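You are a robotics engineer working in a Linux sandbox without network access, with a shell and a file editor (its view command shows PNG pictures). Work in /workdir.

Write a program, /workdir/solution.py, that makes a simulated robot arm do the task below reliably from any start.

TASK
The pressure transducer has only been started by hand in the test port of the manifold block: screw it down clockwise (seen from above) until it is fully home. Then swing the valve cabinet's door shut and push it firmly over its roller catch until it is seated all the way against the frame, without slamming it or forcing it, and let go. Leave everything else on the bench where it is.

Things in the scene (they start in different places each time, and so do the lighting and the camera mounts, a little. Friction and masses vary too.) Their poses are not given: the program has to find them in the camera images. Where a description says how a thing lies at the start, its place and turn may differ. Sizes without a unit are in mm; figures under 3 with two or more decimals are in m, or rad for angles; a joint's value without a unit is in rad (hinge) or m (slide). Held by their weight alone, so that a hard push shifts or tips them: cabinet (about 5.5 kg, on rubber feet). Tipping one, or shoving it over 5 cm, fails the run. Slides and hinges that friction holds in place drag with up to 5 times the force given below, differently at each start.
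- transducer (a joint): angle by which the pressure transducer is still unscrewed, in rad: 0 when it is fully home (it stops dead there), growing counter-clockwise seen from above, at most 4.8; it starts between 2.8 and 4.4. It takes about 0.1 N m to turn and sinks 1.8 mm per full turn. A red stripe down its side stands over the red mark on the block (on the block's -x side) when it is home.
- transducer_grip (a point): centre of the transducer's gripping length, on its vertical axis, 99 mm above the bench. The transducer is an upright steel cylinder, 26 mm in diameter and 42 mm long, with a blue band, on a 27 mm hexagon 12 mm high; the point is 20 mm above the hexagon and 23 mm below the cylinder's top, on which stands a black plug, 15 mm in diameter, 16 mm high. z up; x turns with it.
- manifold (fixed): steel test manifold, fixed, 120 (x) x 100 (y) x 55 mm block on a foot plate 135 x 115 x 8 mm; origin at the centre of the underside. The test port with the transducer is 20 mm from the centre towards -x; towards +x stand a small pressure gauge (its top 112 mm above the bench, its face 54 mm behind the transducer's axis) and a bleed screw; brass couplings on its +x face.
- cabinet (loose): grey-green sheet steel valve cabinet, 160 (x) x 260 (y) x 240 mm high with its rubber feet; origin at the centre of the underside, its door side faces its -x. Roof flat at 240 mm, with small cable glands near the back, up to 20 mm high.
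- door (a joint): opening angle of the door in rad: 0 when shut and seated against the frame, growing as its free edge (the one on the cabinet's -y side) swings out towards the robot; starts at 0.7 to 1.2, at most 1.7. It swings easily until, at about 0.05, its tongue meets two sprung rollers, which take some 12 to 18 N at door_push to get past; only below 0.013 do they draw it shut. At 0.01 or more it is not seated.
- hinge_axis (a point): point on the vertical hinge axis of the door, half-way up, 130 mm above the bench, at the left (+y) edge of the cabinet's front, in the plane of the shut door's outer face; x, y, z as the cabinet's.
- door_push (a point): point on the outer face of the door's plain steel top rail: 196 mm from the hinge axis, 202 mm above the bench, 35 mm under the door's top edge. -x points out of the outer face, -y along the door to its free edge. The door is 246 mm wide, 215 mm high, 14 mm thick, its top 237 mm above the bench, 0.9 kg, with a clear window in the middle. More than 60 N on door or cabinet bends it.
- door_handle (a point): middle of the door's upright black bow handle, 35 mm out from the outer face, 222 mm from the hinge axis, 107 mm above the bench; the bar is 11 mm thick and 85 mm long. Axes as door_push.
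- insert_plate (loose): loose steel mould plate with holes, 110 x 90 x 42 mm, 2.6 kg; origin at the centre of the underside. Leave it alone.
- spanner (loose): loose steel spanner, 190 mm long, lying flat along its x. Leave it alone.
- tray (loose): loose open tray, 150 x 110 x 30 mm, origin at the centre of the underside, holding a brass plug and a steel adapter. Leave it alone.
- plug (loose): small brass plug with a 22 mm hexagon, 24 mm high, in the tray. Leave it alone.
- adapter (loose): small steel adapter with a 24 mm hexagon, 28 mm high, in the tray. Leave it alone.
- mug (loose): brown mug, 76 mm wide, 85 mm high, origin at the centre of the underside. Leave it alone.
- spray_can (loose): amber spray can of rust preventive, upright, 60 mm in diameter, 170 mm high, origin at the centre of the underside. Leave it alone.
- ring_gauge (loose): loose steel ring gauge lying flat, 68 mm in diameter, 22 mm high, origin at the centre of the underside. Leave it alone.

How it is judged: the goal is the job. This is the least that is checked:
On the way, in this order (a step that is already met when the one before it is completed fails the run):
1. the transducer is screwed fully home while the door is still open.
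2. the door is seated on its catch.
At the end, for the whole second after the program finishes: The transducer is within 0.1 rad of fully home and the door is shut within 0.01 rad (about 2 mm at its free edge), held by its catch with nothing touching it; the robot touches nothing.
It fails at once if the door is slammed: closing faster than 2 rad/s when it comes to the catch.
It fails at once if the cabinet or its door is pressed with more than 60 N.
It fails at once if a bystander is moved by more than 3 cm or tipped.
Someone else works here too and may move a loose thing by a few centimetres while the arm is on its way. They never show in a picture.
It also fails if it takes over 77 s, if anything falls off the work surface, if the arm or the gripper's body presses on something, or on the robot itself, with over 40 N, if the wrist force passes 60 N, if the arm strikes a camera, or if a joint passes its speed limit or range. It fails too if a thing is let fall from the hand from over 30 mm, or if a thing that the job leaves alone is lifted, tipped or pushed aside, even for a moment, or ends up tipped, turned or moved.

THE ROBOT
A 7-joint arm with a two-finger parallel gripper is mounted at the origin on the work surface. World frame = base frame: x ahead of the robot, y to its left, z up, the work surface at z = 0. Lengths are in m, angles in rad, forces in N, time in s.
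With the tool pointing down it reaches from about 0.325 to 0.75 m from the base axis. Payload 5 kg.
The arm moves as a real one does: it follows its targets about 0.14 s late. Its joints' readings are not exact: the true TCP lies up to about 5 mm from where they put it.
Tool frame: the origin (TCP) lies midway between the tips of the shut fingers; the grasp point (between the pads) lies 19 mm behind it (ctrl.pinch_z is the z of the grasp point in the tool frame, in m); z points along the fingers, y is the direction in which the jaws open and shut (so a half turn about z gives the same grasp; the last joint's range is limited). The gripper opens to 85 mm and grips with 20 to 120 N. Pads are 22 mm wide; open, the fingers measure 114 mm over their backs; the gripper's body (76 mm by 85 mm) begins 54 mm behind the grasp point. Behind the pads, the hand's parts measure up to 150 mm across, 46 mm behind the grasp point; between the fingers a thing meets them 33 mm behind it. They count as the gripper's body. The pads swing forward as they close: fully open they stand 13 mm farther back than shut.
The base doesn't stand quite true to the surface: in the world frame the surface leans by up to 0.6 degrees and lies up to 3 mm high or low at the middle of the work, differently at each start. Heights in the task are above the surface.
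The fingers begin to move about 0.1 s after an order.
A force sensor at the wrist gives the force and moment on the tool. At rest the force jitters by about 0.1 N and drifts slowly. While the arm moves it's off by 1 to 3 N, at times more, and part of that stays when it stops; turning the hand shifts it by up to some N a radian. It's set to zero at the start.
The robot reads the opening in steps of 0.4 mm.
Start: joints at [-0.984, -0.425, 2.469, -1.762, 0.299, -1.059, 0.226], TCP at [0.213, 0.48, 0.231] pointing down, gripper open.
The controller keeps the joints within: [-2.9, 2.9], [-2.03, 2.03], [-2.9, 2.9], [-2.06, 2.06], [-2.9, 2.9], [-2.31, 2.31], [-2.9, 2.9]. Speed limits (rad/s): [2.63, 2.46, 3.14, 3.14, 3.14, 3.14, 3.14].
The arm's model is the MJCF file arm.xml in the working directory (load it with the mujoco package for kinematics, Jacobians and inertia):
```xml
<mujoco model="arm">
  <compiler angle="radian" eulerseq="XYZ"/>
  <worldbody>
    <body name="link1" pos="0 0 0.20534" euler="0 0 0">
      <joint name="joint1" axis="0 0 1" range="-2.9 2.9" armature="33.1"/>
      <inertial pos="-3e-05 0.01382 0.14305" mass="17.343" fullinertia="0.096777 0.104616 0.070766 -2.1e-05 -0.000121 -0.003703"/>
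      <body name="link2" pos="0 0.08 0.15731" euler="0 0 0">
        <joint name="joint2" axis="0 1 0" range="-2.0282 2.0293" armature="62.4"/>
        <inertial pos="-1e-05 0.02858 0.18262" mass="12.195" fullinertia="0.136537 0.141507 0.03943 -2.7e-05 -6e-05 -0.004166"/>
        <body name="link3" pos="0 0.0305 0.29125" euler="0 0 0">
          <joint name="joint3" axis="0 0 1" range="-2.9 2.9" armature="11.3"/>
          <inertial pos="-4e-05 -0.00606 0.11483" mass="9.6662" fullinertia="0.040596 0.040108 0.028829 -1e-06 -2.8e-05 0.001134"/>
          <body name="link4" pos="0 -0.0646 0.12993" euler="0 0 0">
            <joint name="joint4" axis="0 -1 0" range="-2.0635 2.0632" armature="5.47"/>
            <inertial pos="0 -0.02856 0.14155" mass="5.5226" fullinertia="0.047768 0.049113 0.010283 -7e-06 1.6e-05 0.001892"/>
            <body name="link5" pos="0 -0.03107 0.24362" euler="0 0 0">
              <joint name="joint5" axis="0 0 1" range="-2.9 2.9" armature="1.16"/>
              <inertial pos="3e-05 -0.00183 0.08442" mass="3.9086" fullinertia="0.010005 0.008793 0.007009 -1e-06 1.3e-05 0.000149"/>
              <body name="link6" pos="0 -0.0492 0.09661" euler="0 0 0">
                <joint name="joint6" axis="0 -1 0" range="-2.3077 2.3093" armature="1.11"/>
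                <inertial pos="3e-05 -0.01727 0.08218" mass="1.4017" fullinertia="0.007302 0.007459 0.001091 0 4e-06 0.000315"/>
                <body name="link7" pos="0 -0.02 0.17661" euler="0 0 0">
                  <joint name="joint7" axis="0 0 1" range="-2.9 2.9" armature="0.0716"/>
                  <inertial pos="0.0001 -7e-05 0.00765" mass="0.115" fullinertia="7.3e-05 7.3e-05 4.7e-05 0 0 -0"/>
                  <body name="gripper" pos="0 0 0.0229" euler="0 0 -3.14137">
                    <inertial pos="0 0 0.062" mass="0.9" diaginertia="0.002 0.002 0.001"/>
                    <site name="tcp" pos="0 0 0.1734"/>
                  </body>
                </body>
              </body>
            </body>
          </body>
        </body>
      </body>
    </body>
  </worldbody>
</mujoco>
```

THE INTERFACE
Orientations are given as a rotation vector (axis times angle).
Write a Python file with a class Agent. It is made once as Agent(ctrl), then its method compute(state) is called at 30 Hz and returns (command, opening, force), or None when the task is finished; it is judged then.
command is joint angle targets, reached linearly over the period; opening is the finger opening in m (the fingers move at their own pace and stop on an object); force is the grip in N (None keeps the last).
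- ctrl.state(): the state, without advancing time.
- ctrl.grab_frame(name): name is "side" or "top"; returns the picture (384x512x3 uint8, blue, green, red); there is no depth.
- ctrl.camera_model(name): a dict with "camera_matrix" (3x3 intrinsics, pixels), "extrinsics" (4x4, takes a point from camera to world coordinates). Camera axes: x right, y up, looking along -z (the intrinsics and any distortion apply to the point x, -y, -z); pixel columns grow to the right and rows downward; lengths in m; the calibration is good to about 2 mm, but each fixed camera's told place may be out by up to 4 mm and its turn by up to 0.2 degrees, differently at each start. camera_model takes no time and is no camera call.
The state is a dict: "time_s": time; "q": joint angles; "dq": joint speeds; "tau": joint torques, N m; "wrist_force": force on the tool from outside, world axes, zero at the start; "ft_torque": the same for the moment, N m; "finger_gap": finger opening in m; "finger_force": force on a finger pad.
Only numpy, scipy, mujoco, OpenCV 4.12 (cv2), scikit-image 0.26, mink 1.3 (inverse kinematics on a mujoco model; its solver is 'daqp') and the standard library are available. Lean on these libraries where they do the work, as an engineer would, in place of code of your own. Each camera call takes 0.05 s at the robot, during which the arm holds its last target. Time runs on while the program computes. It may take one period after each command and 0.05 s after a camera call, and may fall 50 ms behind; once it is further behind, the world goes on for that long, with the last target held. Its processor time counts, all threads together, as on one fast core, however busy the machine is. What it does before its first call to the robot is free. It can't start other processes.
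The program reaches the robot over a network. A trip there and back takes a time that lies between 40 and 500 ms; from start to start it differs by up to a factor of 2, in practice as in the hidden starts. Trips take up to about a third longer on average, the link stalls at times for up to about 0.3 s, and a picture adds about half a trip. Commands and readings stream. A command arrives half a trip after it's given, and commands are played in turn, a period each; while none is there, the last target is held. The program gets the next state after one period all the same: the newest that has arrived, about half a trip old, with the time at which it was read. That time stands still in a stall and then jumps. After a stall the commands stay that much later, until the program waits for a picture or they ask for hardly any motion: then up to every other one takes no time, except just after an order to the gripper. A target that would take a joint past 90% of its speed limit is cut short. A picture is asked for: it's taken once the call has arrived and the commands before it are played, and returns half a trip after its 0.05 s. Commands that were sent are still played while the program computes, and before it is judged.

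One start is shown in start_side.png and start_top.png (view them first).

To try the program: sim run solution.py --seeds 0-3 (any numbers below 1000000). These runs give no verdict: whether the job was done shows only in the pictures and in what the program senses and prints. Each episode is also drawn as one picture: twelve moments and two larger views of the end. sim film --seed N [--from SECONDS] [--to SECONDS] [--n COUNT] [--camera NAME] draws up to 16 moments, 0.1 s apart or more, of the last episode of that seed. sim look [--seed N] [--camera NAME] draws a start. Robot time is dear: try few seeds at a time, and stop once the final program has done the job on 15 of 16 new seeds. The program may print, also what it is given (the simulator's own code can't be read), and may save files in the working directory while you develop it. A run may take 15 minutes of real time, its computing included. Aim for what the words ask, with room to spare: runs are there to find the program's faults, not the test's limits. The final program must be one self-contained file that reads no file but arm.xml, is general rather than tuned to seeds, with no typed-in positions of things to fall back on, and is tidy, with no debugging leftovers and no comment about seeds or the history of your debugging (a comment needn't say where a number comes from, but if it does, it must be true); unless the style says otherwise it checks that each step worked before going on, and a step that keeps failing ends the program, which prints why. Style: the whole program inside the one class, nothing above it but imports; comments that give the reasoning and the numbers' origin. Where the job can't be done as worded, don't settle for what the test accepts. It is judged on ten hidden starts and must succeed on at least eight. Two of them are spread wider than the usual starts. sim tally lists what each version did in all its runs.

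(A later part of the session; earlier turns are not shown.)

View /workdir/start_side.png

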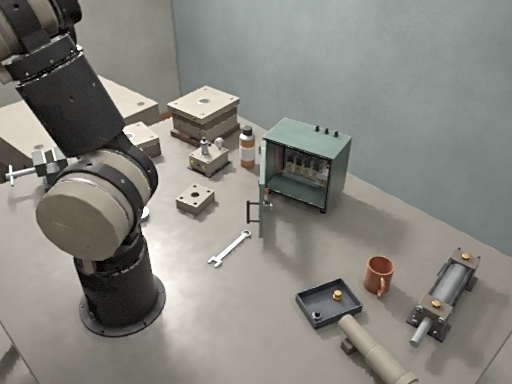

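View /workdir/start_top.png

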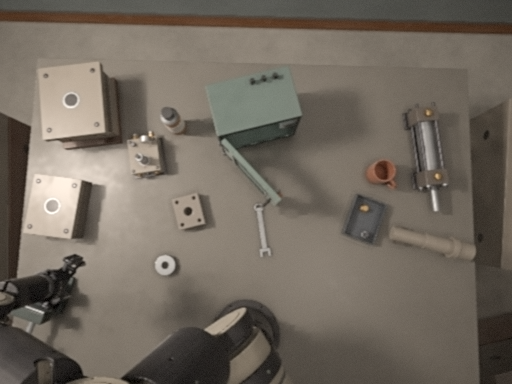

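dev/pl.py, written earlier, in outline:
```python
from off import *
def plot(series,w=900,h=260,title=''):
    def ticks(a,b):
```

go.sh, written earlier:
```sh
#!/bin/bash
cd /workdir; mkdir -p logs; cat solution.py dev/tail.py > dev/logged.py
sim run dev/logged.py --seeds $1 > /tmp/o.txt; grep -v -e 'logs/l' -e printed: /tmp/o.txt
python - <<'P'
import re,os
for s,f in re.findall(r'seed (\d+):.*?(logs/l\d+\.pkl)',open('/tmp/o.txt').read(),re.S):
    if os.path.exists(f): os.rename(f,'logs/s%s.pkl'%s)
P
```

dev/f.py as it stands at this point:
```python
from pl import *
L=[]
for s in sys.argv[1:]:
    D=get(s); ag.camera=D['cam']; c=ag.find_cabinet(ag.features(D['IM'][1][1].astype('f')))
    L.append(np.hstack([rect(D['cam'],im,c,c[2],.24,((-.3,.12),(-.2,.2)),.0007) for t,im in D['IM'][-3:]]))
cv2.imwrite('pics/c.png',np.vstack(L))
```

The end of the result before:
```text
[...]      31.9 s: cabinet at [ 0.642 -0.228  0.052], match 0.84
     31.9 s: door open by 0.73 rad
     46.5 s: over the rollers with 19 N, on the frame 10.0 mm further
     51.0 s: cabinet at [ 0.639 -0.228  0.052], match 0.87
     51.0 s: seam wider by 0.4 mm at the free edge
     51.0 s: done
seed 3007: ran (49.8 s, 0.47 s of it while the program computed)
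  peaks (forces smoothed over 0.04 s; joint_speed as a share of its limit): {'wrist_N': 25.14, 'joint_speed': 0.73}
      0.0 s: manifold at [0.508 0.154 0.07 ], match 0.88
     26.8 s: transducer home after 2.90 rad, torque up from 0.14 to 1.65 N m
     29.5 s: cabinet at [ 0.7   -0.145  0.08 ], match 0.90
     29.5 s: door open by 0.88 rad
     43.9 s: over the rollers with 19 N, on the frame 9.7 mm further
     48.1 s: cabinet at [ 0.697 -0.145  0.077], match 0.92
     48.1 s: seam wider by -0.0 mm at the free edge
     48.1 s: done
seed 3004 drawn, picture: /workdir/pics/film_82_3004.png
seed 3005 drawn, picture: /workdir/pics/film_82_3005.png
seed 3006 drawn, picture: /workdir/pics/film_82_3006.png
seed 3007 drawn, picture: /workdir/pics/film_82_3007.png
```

```bash
cd /workdir; for r in 3008-3011 3012-3015; do sim run solution.py --seeds $r; done | tee -a /tmp/f2.txt | grep -v -e printed -e 'run$' -e touched -e drawn | cut -c1-140
grep touched /tmp/f2.txt | awk '{print $5}' | sort -g | sed -n '1p;$p'
for s in $(seq 3000 3015); do sim look --seed $s --camera top >/dev/null; done
python - <<'E'
import cv2,glob,numpy as np
L=[]
for s in range(3000,3016):
    a=cv2.imread(f'pics/look_{s}.png',0).astype('f'); b=cv2.resize(cv2.imread(glob.glob(f'pics/film_*_{s}.png')[0],0)[675:,:600],(512,384),interpolation=cv2.INTER_AREA).astype('f')
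    b*=np.median(a/(b+1e-3)); im=np.dstack([b,b,a]).clip(0,255).astype('uint8')[30:320,20:490].copy(); cv2.putText(im,str(s),(5,20),0,.7,(0,255,255),2); L.append(im)
cv2.imwrite('pics/c.png',np.vstack([np.hstack(L[i:i+4]) for i in range(0,16,4)]))
E
sim tally solution.py | tail -25; md5sum solution.py
```

View /workdir/pics/c.png

```text
seed 3008: ran (51.27 s, 0.53 s of it while the program computed)
  peaks (forces smoothed over 0.04 s; joint_speed as a share of its limit): {'wrist_N': 25.08, 'joint_speed': 0.71}
      0.0 s: manifold at [0.508 0.077 0.333], match 0.82
     28.1 s: transducer home after 3.46 rad, torque up from 0.19 to 1.68 N m
     31.1 s: cabinet at [ 0.669 -0.179  0.297], match 0.83
     31.1 s: door open by 0.72 rad
     45.1 s: over the rollers with 19 N, on the frame 10.0 mm further
     49.6 s: cabinet at [ 0.668 -0.179  0.304], match 0.83
     49.6 s: seam wider by 0.1 mm at the free edge
     49.6 s: done
seed 3009: ran (53.68 s, 0.46 s of it while the program computed)
  peaks (forces smoothed over 0.04 s; joint_speed as a share of its limit): {'wrist_N': 23.41, 'joint_speed': 0.72}
      0.0 s: manifold at [0.421 0.257 0.108], match 0.82
     30.2 s: transducer home after 4.13 rad, torque up from 0.15 to 1.38 N m
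     32.6 s: cabinet at [ 0.637 -0.252 -0.62 ], match 0.92
     32.6 s: door open by 0.83 rad
     47.8 s: over the rollers with 19 N, on the frame 9.9 mm further
     52.0 s: cabinet at [ 0.636 -0.25  -0.62 ], match 0.94
     52.0 s: seam wider by 0.0 mm at the free edge
     52.0 s: done
seed 3010: ran (56.24 s, 0.5 s of it while the program computed)
  peaks (forces smoothed over 0.04 s; joint_speed as a share of its limit): {'wrist_N': 23.4, 'joint_speed': 0.72}
      0.0 s: manifold at [0.484 0.294 0.366], match 0.73
     31.2 s: transducer home after 4.19 rad, torque up from 0.04 to 1.53 N m
     34.0 s: cabinet at [ 0.64  -0.316 -0.709], match 0.94
     34.0 s: door open by 0.94 rad
     50.2 s: over the rollers with 19 N, on the frame 11.9 mm further
     54.6 s: cabinet at [ 0.64  -0.316 -0.699], match 0.91
     54.6 s: seam wider by 0.0 mm at the free edge
     54.6 s: done
seed 3011: ran (50.56 s, 0.5 s of it while the program computed)
  peaks (forces smoothed over 0.04 s; joint_speed as a share of its limit): {'wrist_N': 24.84, 'joint_speed': 0.72}
      0.0 s: manifold at [0.562 0.394 0.661], match 0.79
     26.4 s: transducer home after 3.00 rad, torque up from -0.11 to 1.24 N m
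     29.6 s: cabinet at [ 0.721 -0.206 -0.176], match 0.92
     29.6 s: door open by 0.94 rad
     44.6 s: over the rollers with 19 N, on the frame 9.8 mm further
     48.9 s: cabinet at [ 0.723 -0.207 -0.18 ], match 0.88
     48.9 s: seam wider by 0.1 mm at the free edge
     48.9 s: done
seed 3012: ran (52.58 s, 0.45 s of it while the program computed)
  peaks (forces smoothed over 0.04 s; joint_speed as a share of its limit): {'wrist_N': 24.16, 'joint_speed': 0.72}
      0.0 s: manifold at [0.529 0.415 0.381], match 0.77
     28.5 s: transducer home after 3.64 rad, torque up from 0.08 to 1.37 N m
     31.7 s: cabinet at [ 0.667 -0.213 -0.473], match 0.92
     31.7 s: door open by 1.05 rad
     46.7 s: over the rollers with 19 N, on the frame 10.0 mm further
     50.9 s: cabinet at [ 0.666 -0.212 -0.469], match 0.92
     50.9 s: seam wider by 0.0 mm at the free edge
     50.9 s: done
seed 3013: ran (50.93 s, 0.47 s of it while the program computed)
  peaks (forces smoothed over 0.04 s; joint_speed as a share of its limit): {'wrist_N': 24.45, 'joint_speed': 0.72}
      0.0 s: manifold at [0.529 0.372 0.021], match 0.79
     26.5 s: transducer home after 2.90 rad, torque up from 0.21 to 1.86 N m
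     29.9 s: cabinet at [ 0.678 -0.241 -0.561], match 0.95
     29.9 s: door open by 1.02 rad
     45.0 s: over the rollers with 20 N, on the frame 9.6 mm further
     49.2 s: cabinet at [ 0.677 -0.239 -0.553], match 0.94
     49.2 s: seam wider by 0.2 mm at the free edge
     49.2 s: done
seed 3014: ran (71.36 s, 0.61 s of it while the program computed)
  peaks (forces smoothed over 0.04 s; joint_speed as a share of its limit): {'wrist_N': 24.8, 'joint_speed': 0.72}
      0.0 s: manifold at [ 0.431  0.303 -0.017], match 0.84
     28.5 s: transducer home after 3.58 rad, torque up from 0.14 to 1.25 N m
     31.0 s: cabinet at [ 0.676 -0.218  0.005], match 0.86
     31.0 s: door open by 0.78 rad
     48.2 s: push stopped at 17 N without feeling the catch draw the door in
     52.3 s: cabinet at [ 0.687 -0.218  0.027], match 0.90
     52.3 s: seam wider by 4.6 mm at the free edge
     52.3 s: shut_door failed: the door is not seated
     52.3 s: cabinet at [ 0.687 -0.218  0.027], match 0.90
     52.3 s: door open by 0.04 rad
     65.4 s: over the rollers with 21 N, on the frame 9.7 mm further
     69.8 s: cabinet at [ 0.684 -0.217  0.042], match 0.92
     69.8 s: seam wider by 0.3 mm at the free edge
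     69.8 s: done
seed 3015: ran (52.94 s, 0.6 s of it while the program computed)
  peaks (forces smoothed over 0.04 s; joint_speed as a share of its limit): {'wrist_N': 23.97, 'joint_speed': 0.73}
      0.0 s: manifold at [ 0.53   0.243 -0.184], match 0.78
     28.7 s: transducer home after 3.83 rad, torque up from 0.11 to 1.51 N m
     31.5 s: cabinet at [ 0.671 -0.212  0.039], match 0.78
     31.5 s: door open by 0.98 rad
     46.9 s: over the rollers with 20 N, on the frame 9.4 mm further
     51.3 s: cabinet at [ 0.668 -0.213  0.035], match 0.88
     51.3 s: seam wider by 0.0 mm at the free edge
     51.3 s: done
-6.6
+6.0
version 1, dev/cap.py: 1 runs, on seeds 0; peak wrist force 0 N, highest fall 0 mm, largest shift of a thing to be left alone 0 mm
version 2, dev/cap.py: 15 runs, on seeds 1-15; peak wrist force 0 N, highest fall 0 mm, largest shift of a thing to be left alone 0 mm
version 3, dev/logged.py: 1 runs, on seeds 0; peak wrist force 41 N, highest fall 0 mm, largest shift of a thing to be left alone 0 mm
version 4, dev/logged.py: 3 runs, on seeds 1-3; peak wrist force 29 N, highest fall 0 mm, largest shift of a thing to be left alone 0 mm
version 5, dev/logged.py: 4 runs, on seeds 1,5,11,15; peak wrist force 25 N, highest fall 0 mm, largest shift of a thing to be left alone 0 mm
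version 6, dev/fault.py: 1 runs, on seeds 4; peak wrist force 25 N, highest fall 0 mm, largest shift of a thing to be left alone 0 mm
version 7, dev/logged.py: 4 runs, on seeds 100-103; peak wrist force 26 N, highest fall 0 mm, largest shift of a thing to be left alone 0 mm
version 8, dev/cap.py: 32 runs, on seeds 16-45,2002,2006; peak wrist force 0 N, highest fall 0 mm, largest shift of a thing to be left alone 0 mm
version 9, dev/logged.py: 4 runs, on seeds 34,39,42,103; peak wrist force 26 N, highest fall 0 mm, largest shift of a thing to be left alone 0 mm
version 10, dev/fault.py: 1 runs, on seeds 7; peak wrist force 24 N, highest fall 0 mm, largest shift of a thing to be left alone 0 mm
version 11, solution.py: 8 runs, on seeds 2000-2007; peak wrist force 26 N, highest fall 0 mm, largest shift of a thing to be left alone 0 mm
version 12, solution.py as it stands: 16 runs, on seeds 3000-3015; peak wrist force 26 N, highest fall 0 mm, largest shift of a thing to be left alone 0 mm
d43a50059aed01d137ecc5d83680fbe9  solution.py
[ WARN:0@0.009] global loadsave.cpp:275 findDecoder imread_('pics/look_3000.png'): can't open/read file: check file path/integrity
Traceback (most recent call last):
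  File "<stdin>", line 4, in <module>
AttributeError: 'NoneType' object has no attribute 'astype'
```

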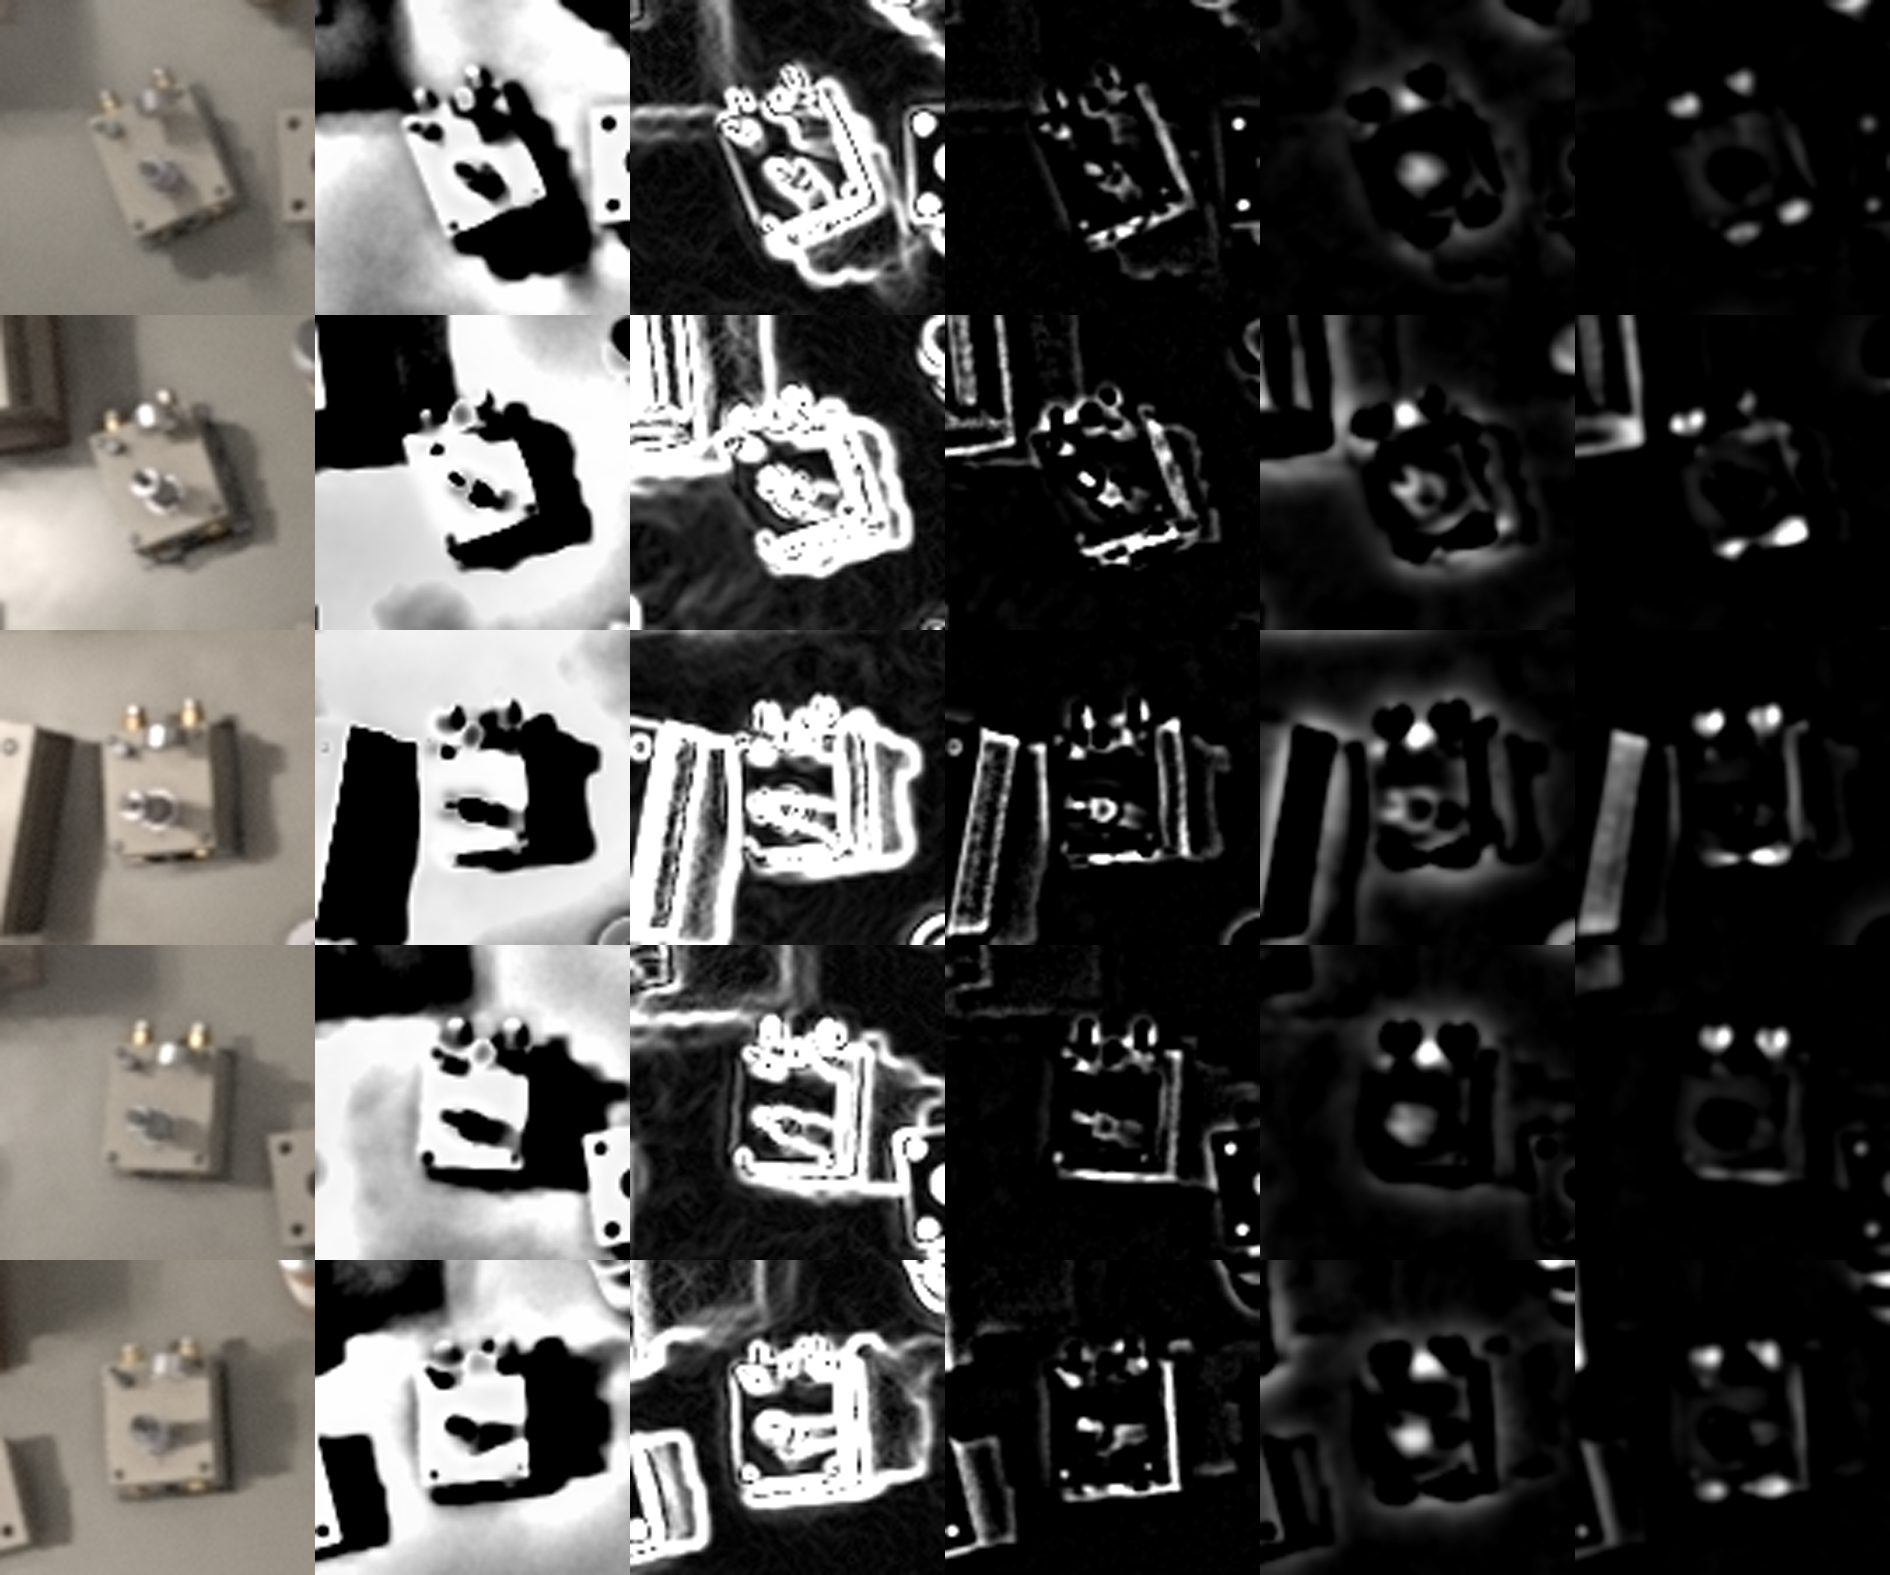

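```bash
cd /workdir; dev/go.sh 3014 | tail -16; cat > dev/seat.py <<'E'
from pl import *
P=[]
for s in sys.argv[1:]:
    D=get(s); idx=np.where([p.startswith('shut_door/seat') or p.endswith('back_off/move') for p in D['ph']])[0]
    for seg in np.split(idx,np.where(np.diff(idx)>1)[0]+1):
        ah=D['ax'][seg[0]]*[1,1,0]; ah/=np.linalg.norm(ah); F=D['wrist_force'][seg]; F=F-F[15:25].mean(0); p=D['p'][seg]-D['p'][seg[20]]; t=D['t'][seg]; sd=np.cross([0,0,1],ah)
        P.append(np.hstack([plot([(t,-F@ah),(t,F[:,2]),(t,F@sd)],title=s+' push, Fz, side'),plot([(t,p@ah*1e3-20),(t,p[:,2]*1e3),(t,p@sd*1e3)],title='depth, z, side')]))
cv2.imwrite('pics/p.png',np.vstack(P))
E
python dev/seat.py 3014 42 100; python dev/f.py 3014
```

View /workdir/pics/p.png

```text
     19.8 s: transducer touched -0.1 mm off centre
     28.5 s: transducer home after 3.58 rad, torque up from 0.14 to 1.25 N m
     31.0 s: cabinet at [ 0.676 -0.218  0.005], match 0.86
     31.0 s: door open by 0.78 rad
     48.2 s: push stopped at 17 N without feeling the catch draw the door in
     52.3 s: cabinet at [ 0.687 -0.218  0.027], match 0.90
     52.3 s: seam wider by 4.6 mm at the free edge
     52.3 s: shut_door failed: the door is not seated
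     52.3 s: cabinet at [ 0.687 -0.218  0.027], match 0.90
     52.3 s: door open by 0.04 rad
     65.4 s: over the rollers with 21 N, on the frame 9.7 mm further
     69.8 s: cabinet at [ 0.684 -0.217  0.042], match 0.92
     69.8 s: seam wider by 0.3 mm at the free edge
     69.8 s: done
seed 3014 drawn, picture: /workdir/pics/film_91_3014.png
1 run
  0.0 s: cabinet at [ 0.676 -0.218  0.005], match 0.86
```

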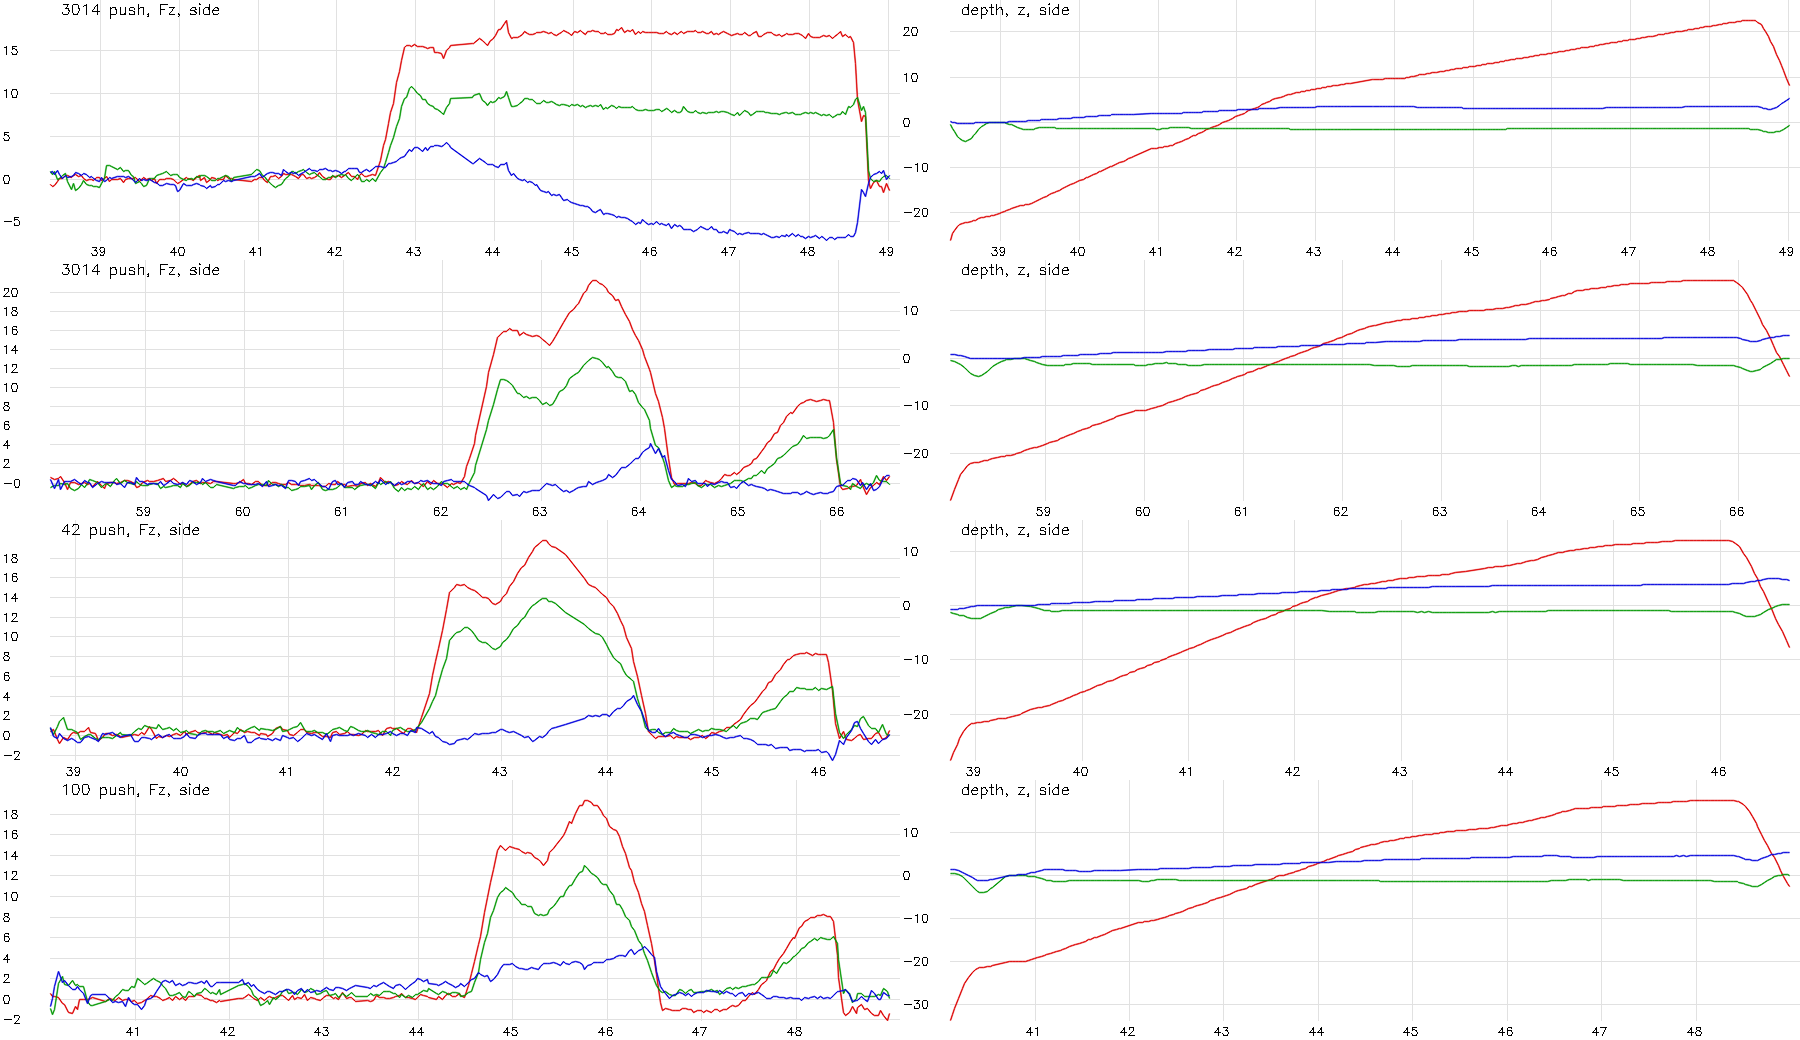

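View /workdir/pics/film_91_3014.png

```bash
cd /workdir; md5sum solution.py; grep -n -i -E 'seed|debug|pickle|open\(' solution.py; grep -c ': done' /tmp/f2.txt; grep -o 'ran ([0-9.]*' /tmp/f2.txt | cut -d'(' -f2 | sort -g | tr '\n' ' '; grep -o 'to [0-9.]* N m' /tmp/f2.txt | sort | sed -n '1p;$p'
```

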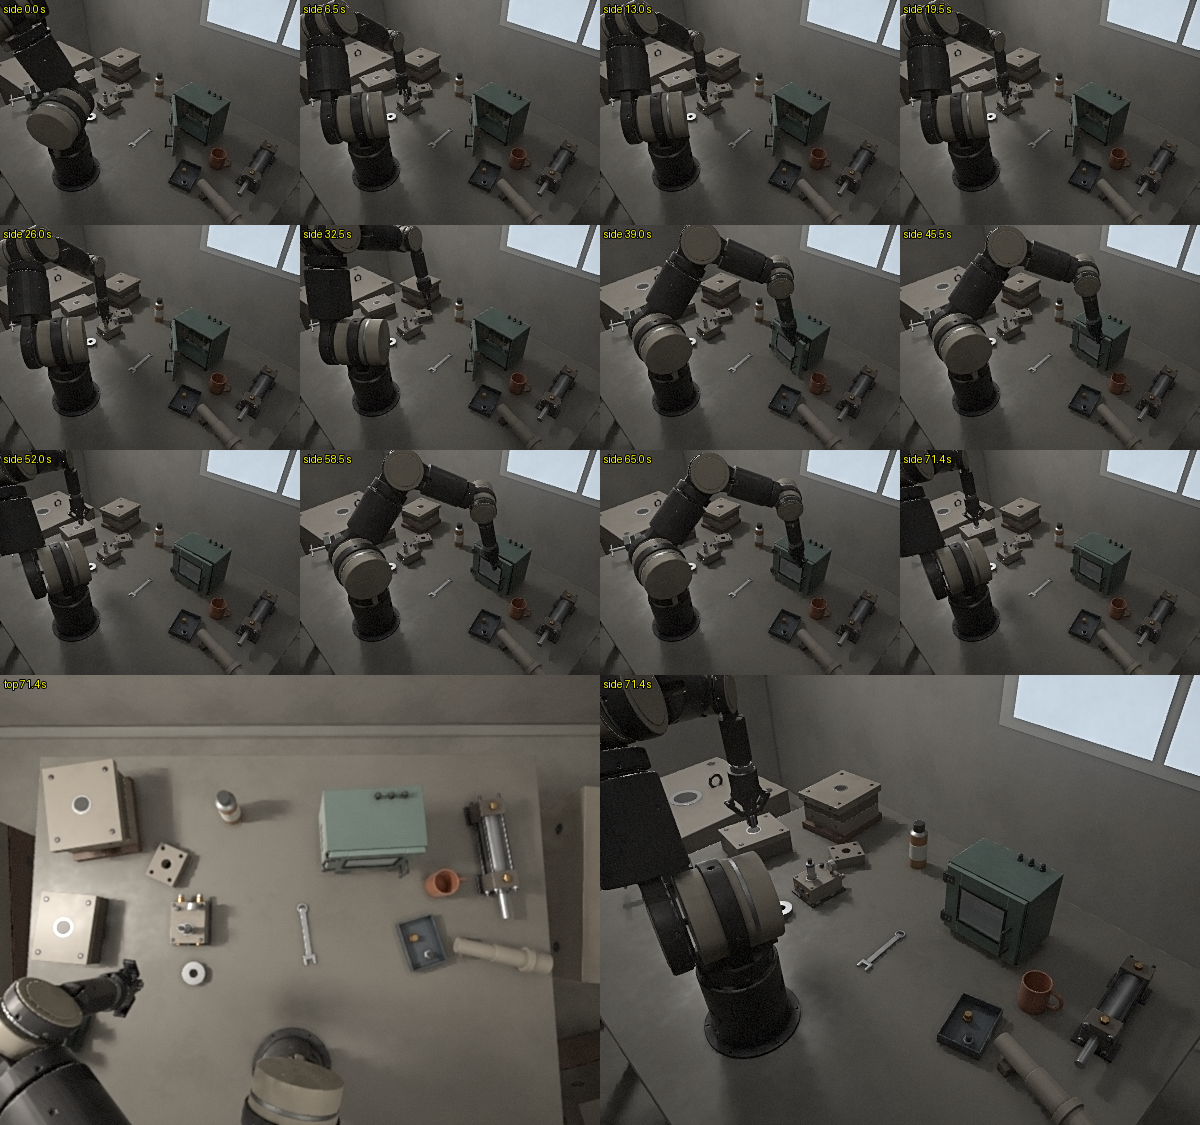

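```text
d43a50059aed01d137ecc5d83680fbe9  solution.py
16
49.62 49.75 49.8 50.56 50.67 50.93 51.27 52.58 52.68 52.94 52.96 53.0 53.68 53.93 56.24 71.36 to 1.24 N m
to 1.97 N m
```

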